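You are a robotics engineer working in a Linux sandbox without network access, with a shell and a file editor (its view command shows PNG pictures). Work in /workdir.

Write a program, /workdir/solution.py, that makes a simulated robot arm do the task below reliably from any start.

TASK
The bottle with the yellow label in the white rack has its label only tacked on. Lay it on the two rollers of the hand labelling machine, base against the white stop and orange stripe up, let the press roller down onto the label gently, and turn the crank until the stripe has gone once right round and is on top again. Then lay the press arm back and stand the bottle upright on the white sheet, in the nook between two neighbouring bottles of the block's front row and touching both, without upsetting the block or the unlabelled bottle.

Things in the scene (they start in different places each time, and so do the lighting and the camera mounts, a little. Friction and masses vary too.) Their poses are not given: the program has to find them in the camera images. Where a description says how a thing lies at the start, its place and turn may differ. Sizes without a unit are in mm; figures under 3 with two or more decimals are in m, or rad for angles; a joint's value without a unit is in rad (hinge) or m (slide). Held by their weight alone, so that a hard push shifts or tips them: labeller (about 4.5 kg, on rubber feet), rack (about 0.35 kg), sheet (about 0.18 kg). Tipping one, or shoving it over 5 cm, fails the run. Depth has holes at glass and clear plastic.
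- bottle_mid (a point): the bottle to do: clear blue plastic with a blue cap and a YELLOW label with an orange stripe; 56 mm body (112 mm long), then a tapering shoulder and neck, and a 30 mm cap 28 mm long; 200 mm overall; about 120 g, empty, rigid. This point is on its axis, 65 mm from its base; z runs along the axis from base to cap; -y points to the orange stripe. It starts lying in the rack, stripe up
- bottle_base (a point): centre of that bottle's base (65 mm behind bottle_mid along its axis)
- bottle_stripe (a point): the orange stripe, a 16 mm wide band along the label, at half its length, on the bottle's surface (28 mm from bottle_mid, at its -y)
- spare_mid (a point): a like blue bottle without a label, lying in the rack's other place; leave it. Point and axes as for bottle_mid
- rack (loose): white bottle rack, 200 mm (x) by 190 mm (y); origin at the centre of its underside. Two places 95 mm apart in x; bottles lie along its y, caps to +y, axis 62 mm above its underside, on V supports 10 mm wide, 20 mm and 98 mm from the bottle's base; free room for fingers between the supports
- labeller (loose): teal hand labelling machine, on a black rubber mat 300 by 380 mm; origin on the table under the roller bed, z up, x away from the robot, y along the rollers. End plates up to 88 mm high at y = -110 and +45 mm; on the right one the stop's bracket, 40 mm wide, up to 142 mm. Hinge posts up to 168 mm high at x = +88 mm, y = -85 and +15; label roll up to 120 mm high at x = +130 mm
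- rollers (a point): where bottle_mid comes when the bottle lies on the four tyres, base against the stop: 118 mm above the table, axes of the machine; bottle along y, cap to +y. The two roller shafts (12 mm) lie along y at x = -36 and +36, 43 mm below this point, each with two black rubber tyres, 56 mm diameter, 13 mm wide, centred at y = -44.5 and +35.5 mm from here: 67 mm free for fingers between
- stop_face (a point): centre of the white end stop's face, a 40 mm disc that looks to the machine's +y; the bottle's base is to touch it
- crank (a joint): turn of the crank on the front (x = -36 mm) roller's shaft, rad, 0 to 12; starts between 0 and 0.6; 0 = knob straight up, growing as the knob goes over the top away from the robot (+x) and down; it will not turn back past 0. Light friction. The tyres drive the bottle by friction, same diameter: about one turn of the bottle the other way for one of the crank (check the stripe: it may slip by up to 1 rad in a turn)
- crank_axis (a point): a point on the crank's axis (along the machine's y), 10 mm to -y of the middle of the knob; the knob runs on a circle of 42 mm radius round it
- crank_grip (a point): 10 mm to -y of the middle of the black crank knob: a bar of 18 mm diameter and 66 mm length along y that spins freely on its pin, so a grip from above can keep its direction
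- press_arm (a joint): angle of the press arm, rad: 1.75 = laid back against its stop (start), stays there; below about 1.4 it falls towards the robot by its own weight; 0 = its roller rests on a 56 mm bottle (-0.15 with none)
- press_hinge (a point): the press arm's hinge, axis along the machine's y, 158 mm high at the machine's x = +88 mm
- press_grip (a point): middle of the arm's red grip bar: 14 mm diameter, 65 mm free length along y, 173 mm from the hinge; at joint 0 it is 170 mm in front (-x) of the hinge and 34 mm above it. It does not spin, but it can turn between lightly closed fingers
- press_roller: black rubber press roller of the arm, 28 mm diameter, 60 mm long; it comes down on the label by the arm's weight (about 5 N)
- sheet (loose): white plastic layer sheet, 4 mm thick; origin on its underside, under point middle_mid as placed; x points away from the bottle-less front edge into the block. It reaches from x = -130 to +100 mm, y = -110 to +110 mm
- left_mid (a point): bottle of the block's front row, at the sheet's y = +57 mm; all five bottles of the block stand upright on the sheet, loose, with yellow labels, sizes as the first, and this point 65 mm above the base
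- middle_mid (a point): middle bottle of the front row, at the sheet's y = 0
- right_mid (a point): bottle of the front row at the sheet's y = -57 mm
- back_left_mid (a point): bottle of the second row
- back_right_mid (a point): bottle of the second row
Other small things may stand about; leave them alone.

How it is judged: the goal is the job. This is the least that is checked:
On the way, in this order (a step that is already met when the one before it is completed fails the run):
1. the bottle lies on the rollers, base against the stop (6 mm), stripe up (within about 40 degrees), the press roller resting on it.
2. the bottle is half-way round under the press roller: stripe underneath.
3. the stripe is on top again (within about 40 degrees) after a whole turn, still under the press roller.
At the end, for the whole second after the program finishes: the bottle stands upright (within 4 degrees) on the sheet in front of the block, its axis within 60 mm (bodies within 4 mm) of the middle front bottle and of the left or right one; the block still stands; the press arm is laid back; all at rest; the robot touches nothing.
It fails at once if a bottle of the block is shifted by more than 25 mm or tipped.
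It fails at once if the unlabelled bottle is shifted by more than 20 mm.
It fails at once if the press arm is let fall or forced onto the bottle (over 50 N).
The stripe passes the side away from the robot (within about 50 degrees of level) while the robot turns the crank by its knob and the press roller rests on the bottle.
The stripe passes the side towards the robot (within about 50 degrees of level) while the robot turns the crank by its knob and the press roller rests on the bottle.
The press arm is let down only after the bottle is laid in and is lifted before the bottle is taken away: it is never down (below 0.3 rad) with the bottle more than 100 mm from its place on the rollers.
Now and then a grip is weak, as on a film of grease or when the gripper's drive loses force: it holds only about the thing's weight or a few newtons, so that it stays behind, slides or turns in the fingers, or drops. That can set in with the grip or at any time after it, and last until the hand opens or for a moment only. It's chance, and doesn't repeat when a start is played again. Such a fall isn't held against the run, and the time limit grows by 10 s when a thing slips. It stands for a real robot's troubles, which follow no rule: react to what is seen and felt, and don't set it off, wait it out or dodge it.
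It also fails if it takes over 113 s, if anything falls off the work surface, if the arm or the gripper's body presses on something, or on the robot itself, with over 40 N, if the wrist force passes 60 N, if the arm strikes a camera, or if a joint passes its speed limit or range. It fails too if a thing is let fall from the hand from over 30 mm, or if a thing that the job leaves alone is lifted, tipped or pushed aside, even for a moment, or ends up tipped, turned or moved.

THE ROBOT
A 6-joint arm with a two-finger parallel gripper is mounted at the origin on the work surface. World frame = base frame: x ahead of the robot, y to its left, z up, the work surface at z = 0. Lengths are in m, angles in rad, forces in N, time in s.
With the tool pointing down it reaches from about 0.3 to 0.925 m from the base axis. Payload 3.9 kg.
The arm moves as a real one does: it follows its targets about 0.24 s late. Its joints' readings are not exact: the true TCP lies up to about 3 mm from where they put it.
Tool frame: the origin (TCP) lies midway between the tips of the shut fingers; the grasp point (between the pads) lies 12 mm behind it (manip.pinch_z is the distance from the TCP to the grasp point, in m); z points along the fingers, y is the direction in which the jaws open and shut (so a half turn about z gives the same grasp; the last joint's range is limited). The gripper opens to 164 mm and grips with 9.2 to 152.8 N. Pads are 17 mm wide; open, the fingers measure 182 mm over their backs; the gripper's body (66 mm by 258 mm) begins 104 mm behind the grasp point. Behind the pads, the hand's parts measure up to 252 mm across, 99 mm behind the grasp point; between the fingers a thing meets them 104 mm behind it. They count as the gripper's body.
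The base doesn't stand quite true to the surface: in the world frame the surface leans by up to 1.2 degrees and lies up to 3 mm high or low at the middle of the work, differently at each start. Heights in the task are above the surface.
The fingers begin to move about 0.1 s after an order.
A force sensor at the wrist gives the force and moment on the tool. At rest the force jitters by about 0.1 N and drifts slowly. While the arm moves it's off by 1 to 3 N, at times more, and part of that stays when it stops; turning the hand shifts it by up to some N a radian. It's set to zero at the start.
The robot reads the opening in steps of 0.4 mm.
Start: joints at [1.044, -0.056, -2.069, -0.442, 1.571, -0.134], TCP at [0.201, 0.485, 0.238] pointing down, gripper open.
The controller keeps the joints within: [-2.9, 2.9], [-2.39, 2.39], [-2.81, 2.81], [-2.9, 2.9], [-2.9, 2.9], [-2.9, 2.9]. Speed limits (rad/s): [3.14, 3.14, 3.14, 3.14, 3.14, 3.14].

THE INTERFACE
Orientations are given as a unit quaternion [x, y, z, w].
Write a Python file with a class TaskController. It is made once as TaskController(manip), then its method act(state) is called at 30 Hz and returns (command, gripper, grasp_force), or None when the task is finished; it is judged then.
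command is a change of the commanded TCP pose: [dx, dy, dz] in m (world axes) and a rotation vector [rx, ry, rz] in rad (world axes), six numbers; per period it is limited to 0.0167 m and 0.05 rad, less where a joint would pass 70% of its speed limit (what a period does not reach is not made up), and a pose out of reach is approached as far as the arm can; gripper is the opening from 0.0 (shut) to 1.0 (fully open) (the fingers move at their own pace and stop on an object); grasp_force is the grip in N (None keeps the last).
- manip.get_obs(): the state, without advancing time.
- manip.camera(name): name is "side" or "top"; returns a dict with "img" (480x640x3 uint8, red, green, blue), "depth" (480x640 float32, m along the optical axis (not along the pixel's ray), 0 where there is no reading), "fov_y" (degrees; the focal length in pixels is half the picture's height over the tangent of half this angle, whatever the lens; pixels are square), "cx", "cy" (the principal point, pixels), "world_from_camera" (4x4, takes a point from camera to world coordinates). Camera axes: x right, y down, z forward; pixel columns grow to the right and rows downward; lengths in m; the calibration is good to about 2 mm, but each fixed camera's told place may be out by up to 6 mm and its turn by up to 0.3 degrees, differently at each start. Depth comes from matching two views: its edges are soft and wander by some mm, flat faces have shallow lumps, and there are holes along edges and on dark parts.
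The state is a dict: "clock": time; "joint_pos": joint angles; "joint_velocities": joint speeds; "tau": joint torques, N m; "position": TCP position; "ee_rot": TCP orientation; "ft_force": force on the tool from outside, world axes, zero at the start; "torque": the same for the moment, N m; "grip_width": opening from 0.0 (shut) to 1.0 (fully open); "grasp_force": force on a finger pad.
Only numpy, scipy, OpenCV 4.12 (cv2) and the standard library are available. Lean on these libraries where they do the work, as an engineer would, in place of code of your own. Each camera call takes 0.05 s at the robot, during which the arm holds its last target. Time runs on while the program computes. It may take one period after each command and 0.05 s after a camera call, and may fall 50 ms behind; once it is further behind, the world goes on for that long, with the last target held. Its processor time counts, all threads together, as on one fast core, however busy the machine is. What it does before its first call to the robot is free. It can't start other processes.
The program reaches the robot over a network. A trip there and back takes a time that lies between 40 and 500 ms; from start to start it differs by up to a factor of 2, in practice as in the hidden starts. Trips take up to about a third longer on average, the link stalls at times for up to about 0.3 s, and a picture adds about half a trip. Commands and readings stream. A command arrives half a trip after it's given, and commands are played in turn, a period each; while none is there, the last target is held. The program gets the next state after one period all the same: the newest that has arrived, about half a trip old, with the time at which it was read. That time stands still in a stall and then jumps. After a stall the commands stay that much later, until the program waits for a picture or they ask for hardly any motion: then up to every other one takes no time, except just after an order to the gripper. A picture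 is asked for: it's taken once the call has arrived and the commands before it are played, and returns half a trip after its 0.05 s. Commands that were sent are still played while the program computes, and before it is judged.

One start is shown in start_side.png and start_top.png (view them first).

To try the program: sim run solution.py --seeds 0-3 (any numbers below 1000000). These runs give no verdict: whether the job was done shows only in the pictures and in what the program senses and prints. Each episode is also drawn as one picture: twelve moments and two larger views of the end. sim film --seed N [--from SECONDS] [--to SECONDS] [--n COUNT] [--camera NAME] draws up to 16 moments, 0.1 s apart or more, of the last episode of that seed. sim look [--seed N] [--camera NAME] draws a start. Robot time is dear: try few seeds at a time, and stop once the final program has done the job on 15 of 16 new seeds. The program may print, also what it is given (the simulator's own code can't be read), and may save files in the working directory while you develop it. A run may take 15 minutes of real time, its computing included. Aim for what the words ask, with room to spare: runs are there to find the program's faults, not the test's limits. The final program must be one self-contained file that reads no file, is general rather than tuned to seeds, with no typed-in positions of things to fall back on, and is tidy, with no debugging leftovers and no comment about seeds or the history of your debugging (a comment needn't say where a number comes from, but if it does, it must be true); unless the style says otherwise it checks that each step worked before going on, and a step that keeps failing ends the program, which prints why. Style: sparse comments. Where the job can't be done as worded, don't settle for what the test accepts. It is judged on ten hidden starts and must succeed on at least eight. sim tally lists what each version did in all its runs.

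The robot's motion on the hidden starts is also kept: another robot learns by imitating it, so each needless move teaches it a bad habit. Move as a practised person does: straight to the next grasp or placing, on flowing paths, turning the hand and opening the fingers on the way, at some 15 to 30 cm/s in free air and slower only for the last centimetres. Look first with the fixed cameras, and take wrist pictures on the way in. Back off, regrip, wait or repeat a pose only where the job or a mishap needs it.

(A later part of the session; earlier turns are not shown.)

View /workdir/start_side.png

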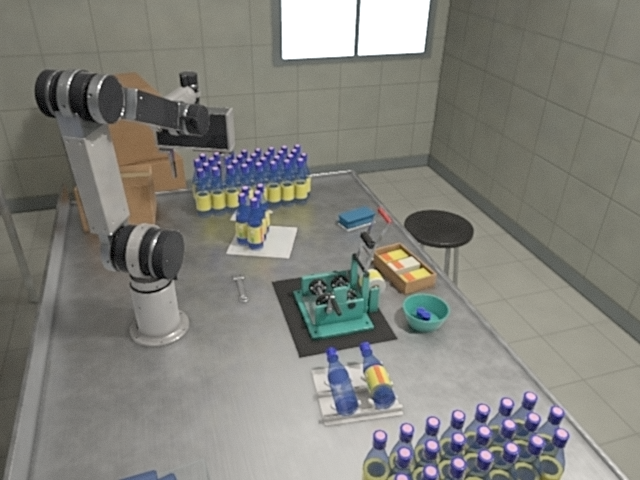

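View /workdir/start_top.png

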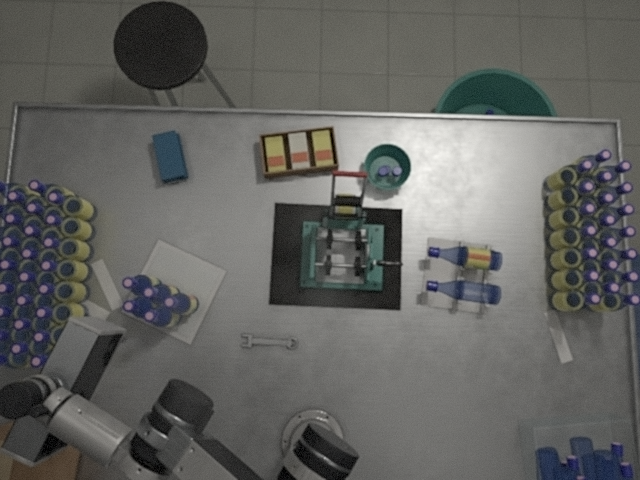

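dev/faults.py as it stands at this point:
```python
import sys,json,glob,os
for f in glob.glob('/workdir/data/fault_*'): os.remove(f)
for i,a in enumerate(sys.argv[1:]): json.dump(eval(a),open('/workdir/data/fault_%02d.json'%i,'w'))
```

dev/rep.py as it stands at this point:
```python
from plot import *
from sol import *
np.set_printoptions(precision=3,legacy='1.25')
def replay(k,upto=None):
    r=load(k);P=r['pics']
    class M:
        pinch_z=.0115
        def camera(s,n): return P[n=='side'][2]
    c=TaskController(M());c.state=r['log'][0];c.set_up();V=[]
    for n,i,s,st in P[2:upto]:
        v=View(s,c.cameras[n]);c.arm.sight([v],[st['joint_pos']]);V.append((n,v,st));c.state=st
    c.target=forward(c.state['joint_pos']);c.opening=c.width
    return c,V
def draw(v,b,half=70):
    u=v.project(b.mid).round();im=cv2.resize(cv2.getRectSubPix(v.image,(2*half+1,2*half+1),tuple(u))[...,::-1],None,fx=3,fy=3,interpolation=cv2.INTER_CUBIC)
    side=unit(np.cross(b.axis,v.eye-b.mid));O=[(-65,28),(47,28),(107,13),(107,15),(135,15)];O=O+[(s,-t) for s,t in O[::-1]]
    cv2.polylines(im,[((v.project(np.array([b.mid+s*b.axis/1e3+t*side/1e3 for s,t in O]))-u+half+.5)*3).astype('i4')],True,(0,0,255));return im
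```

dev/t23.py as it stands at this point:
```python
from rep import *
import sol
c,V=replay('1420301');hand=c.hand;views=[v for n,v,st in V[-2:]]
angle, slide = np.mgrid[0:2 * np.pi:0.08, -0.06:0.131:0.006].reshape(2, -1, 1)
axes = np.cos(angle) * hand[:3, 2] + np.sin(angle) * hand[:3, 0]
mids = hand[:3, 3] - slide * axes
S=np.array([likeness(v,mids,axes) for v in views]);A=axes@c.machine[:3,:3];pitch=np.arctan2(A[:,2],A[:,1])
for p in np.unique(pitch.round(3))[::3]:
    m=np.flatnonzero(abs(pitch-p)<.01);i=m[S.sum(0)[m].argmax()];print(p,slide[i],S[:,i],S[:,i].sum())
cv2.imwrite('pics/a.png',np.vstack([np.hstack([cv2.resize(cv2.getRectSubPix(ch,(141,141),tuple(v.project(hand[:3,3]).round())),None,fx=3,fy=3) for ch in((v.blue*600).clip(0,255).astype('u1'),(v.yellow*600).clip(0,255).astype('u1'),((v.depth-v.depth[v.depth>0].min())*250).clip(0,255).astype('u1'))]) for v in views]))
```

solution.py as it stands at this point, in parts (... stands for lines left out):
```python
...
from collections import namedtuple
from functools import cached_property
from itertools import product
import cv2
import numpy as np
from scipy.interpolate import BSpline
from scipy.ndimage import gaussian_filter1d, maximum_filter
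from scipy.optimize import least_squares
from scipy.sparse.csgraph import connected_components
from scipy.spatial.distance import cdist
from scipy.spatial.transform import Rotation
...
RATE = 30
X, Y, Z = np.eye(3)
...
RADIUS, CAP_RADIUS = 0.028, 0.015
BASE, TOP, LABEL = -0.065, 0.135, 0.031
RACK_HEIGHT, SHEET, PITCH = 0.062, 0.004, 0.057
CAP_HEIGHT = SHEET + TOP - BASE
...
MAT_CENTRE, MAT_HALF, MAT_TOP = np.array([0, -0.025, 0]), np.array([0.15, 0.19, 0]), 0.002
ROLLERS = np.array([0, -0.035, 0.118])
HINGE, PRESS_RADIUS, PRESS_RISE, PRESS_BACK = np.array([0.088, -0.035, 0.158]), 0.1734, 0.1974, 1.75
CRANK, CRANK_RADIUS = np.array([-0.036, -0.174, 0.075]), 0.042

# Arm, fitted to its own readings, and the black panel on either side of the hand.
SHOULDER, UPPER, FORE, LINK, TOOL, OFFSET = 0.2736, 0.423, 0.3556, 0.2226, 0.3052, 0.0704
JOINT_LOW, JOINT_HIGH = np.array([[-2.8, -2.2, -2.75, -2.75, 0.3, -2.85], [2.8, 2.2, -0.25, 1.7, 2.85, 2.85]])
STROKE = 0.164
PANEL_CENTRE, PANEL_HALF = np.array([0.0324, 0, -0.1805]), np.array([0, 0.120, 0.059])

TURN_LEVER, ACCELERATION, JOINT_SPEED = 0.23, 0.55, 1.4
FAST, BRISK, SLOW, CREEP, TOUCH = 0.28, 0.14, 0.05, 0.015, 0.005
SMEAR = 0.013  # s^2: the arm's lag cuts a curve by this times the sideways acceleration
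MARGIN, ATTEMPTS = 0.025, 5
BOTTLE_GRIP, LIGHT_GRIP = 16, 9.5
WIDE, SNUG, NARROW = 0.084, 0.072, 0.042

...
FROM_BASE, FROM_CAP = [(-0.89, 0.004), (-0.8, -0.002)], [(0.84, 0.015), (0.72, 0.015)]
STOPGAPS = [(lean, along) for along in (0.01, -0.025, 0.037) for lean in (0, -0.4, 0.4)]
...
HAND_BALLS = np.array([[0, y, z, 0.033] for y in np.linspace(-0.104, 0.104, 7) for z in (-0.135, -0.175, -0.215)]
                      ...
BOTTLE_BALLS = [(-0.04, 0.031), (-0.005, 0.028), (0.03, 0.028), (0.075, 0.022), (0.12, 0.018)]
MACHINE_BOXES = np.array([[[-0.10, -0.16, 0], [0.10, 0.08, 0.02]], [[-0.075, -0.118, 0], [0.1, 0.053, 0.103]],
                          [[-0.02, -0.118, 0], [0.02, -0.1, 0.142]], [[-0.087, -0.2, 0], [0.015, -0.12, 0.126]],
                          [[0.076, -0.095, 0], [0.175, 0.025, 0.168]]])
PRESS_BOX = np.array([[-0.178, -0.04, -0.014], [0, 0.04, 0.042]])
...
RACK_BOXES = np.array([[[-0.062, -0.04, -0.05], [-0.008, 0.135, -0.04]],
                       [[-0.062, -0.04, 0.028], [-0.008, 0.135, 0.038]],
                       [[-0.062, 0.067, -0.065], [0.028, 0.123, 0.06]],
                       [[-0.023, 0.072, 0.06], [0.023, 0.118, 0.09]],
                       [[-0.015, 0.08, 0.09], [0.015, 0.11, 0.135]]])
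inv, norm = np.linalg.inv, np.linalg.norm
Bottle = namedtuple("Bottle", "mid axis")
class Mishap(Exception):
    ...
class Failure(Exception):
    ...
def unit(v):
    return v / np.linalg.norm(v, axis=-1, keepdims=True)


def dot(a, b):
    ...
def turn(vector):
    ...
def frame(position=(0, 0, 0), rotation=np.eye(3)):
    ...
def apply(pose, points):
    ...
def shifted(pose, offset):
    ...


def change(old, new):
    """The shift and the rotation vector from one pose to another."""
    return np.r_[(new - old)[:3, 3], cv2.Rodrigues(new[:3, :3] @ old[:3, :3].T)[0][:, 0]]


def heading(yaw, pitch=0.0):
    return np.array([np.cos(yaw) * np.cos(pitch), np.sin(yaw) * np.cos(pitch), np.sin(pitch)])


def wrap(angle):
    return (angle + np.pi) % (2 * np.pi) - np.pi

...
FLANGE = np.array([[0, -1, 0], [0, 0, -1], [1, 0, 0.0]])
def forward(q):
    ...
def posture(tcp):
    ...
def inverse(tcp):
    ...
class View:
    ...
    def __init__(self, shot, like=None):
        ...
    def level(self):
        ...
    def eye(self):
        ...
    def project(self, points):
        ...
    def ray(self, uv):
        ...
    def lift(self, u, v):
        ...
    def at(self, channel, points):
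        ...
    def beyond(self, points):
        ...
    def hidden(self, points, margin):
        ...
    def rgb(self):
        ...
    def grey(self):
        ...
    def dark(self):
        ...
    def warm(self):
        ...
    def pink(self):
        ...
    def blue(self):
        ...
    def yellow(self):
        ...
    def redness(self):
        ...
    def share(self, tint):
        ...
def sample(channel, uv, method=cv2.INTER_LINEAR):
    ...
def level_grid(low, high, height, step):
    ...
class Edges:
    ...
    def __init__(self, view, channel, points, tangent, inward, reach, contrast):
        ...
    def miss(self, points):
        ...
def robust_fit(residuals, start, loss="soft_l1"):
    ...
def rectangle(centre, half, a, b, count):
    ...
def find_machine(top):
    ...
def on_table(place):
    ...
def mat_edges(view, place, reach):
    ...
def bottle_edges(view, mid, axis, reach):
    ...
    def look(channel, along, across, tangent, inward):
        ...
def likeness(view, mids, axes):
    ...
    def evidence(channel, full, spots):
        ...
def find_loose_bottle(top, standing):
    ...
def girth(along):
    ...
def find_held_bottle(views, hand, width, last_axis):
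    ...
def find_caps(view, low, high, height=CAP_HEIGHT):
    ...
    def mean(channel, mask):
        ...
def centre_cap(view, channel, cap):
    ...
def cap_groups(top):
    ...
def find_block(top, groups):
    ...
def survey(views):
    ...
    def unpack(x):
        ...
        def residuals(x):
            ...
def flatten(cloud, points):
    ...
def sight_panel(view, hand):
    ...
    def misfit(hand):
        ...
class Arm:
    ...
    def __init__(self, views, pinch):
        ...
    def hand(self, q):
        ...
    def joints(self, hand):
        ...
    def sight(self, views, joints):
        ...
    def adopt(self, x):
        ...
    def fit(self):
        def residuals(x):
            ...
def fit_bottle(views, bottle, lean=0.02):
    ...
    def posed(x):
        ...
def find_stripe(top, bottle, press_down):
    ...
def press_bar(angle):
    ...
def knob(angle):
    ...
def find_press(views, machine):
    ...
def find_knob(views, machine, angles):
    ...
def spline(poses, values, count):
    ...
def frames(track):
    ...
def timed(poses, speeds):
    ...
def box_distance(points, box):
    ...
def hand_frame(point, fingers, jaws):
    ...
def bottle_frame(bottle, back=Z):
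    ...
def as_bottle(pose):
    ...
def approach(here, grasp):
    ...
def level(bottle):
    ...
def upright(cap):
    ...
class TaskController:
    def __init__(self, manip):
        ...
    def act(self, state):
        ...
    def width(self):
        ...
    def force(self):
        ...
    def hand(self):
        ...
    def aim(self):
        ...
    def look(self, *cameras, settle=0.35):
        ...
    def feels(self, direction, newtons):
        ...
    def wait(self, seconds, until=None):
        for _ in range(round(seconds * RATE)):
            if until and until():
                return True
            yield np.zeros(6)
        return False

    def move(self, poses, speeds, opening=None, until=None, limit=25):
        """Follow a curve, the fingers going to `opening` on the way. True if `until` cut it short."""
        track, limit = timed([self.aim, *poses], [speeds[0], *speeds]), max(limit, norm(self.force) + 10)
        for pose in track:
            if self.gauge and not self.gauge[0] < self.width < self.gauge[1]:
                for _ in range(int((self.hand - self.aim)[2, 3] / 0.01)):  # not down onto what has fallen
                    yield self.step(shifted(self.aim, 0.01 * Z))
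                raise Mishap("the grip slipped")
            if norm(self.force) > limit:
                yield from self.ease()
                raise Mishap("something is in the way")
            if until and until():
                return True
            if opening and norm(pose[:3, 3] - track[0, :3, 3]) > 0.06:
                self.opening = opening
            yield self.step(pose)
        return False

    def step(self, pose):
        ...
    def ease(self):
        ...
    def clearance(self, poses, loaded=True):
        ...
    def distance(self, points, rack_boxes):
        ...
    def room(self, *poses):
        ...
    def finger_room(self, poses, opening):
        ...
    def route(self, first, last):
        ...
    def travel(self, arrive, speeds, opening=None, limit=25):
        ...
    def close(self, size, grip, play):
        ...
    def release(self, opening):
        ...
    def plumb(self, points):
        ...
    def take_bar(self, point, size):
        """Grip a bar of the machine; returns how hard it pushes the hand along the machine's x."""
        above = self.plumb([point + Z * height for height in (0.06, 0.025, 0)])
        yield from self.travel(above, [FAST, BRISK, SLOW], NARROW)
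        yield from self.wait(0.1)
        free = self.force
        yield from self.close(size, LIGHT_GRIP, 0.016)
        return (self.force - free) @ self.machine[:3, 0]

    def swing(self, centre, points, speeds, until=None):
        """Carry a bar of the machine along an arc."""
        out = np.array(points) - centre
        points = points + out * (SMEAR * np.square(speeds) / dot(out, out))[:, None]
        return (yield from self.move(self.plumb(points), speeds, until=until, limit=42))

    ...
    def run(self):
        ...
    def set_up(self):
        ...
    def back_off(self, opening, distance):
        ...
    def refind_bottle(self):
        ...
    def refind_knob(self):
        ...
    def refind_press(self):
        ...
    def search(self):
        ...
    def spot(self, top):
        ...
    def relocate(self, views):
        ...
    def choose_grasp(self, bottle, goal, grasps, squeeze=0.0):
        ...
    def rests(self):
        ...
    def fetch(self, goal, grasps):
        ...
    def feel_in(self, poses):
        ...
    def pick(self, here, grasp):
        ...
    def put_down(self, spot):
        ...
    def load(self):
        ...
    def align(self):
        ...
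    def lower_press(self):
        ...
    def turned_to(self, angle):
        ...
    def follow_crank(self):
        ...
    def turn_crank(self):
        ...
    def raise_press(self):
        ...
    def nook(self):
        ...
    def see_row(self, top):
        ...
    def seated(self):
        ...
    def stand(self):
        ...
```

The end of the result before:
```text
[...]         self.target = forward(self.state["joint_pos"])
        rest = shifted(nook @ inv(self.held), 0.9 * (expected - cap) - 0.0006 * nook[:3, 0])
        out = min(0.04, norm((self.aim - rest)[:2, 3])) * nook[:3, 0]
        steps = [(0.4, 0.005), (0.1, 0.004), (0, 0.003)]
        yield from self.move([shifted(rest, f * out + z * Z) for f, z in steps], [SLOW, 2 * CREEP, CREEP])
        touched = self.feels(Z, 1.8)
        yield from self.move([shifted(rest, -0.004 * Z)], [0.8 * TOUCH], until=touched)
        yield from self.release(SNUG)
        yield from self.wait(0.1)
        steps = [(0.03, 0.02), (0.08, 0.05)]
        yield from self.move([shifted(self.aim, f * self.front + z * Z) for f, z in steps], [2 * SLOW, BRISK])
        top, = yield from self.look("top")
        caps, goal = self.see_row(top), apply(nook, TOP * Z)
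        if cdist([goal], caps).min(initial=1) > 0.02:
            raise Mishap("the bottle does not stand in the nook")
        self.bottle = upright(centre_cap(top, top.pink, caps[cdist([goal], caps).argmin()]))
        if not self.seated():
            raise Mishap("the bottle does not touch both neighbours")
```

```bash
cd /workdir; python3 - <<'E'
s=open('solution.py').read()
def rep(a,b,n=1):
    global s
    assert s.count(a)==n,(a,s.count(a)); s=s.replace(a,b)
rep("self.close(size, LIGHT_GRIP, 0.016)","self.close(size, LIGHT_GRIP, 0.03)")
rep("return v / np.linalg.norm(v, axis=-1, keepdims=True)","return v / norm(v, axis=-1, keepdims=True)")
rep("""def heading(yaw, pitch=0.0):
    return np.array([np.cos(yaw) * np.cos(pitch), np.sin(yaw) * np.cos(pitch), np.sin(pitch)])""","""def heading(yaw):
    return np.array([np.cos(yaw), np.sin(yaw), 0])""")
rep("""            if until and until():
                return True
            yield np.zeros(6)
        return False
""","""            if until and until():
                return
            yield np.zeros(6)
""")
rep("        return (yield from self.move(self.plumb(points), speeds, until=until, limit=42))","        yield from self.move(self.plumb(points), speeds, until=until, limit=42)")
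rep("TURN_LEVER, ACCELERATION, JOINT_SPEED =","# Motion. A turn of the hand counts as a path at the end of TURN_LEVER.\nTURN_LEVER, ACCELERATION, JOINT_SPEED =")
open('solution.py','w').write(s)
E
grep -n "heading(" solution.py | cut -c1-140
cat > dev/mk.sh <<'E'
cd /workdir; cp solution.py dev/sol.py; cat dev/sol.py dev/logger.py > dev/run.py
E
sh dev/mk.sh; python3 dev/faults.py '[["raise_press/swing",0.0,30,0.004],["stand/travel",0.1,25,0.002]]' '[["load/travel",1.55,5,0.003]]'; sim run dev/run.py --seeds 16-17 2>&1 | tail -50; sim tally | tail -2
```

```text
114:def heading(yaw):
362:    axes = np.array([heading(yaw) for yaw in np.radians(np.arange(0, 360, 4))])
481:        return x[14:17], Bottle(np.r_[x[17:19], RACK_HEIGHT], heading(x[19])), caps
884:            sideways = [0.012 * (aim @ self.held)[:3, 2]] + [0.025 * heading(k * np.pi / 4) for k in range(8)]
1068:        spots = [bottle_frame(Bottle(reach * heading(azimuth) + RADIUS * Z, heading(azimuth + np.pi / 2 + yaw)))
seed 16: ran (78.3 s, 2.07 s of it while the program computed)
  peaks (forces smoothed over 0.04 s; joint_speed as a share of its limit): {'wrist_N': 23.34, 'joint_speed': 0.37}
  printed:
    FAULT [['load/travel', 1.55, 5, 0.003]]
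    inject at 10.9 [ 0.015 -0.441  0.142]
    load: the grip slipped
    done
    log 1394997
seed 17: ran (71.67 s, 2.71 s of it while the program computed)
  peaks (forces smoothed over 0.04 s; joint_speed as a share of its limit): {'wrist_N': 25.27, 'joint_speed': 0.27}
  printed:
    FAULT [['raise_press/swing', 0.0, 30, 0.004], ['stand/travel', 0.1, 25, 0.002]]
    inject at 33.7 [-0.082 -0.035  0.186]
    inject at 42.1 [-0.001 -0.02   0.119]
    stand: the grip slipped
    stand: the bottle does not touch both neighbours
    done
    log 1422711
seed 16 drawn, picture: /workdir/pics/film_38_16.png
seed 17 drawn, picture: /workdir/pics/film_38_17.png
2 run
version 10, dev/run.py: 2 runs, on seeds 16-17; peak wrist force 25 N, highest fall 116 mm, largest shift of a thing to be left alone 3 mm
The program as it stands hasn't run.
```

```bash
cd /workdir; OPENBLAS_NUM_THREADS=1 python3 dev/plot.py 1422711 32 72; cat > dev/t28.py <<'E'
from rep import *
k=sys.argv[1];c,V=replay(k);ims=[];L=load(k)['log']
for n,v,st in V:
    if n=='top' and st['clock']>float(sys.argv[2]):
        caps=c.see_row(v);oth=[centre_cap(v,v.pink,p) for p in caps if cdist([p[:2]],c.standing).min()>.025]
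        print(round(st['clock'],1),(cdist(c.row[:,:2],c.standing).min(1)*1e3).round(1),[(np.sort(norm(c.row-p,axis=1))[:2]*1e3-56).round(1) for p in oth],'pitch',norm(np.diff(c.row,axis=0),axis=1)*1e3)
        u=v.project(c.row[1]+c.front*.03).round();ims.append(cv2.resize(cv2.getRectSubPix(v.image,(121,121),tuple(u))[...,::-1],None,fx=3,fy=3,interpolation=cv2.INTER_CUBIC))
cv2.imwrite('pics/a.png',np.hstack(ims[-5:]))
E
OPENBLAS_NUM_THREADS=1 python3 dev/t28.py 1422711 45
```

View /workdir/pics/plot.png

View /workdir/pics/a.png

```text
45.6 [0.5 0.8 0.5] [] pitch [56.766 56.924]
46.3 [0.5 0.8 0.6] [] pitch [56.8   57.032]
49.6 [0.4 0.7 0.6] [] pitch [56.957 56.977]
54.1 [0.4 0.8 0.5] [array([38.6, 39.7])] pitch [56.946 56.946]
59.5 [0.7 1.6 0.5] [array([0.2, 1.9])] pitch [57.738 55.875]
61.0 [0.5 1.6 0.6] [array([0.2, 1.8])] pitch [57.881 55.832]
61.8 [0.5 1.5 0.5] [array([0.1, 1.8])] pitch [57.828 55.962]
65.1 [0.6 1.6 0.5] [array([0.2, 1.9])] pitch [57.859 55.945]
66.5 [0.6 1.6 0.6] [array([0.1, 1.8])] pitch [57.756 56.053]
70.1 [0.4 2.1 0.5] [array([0.1, 0.2])] pitch [58.127 55.873]
```

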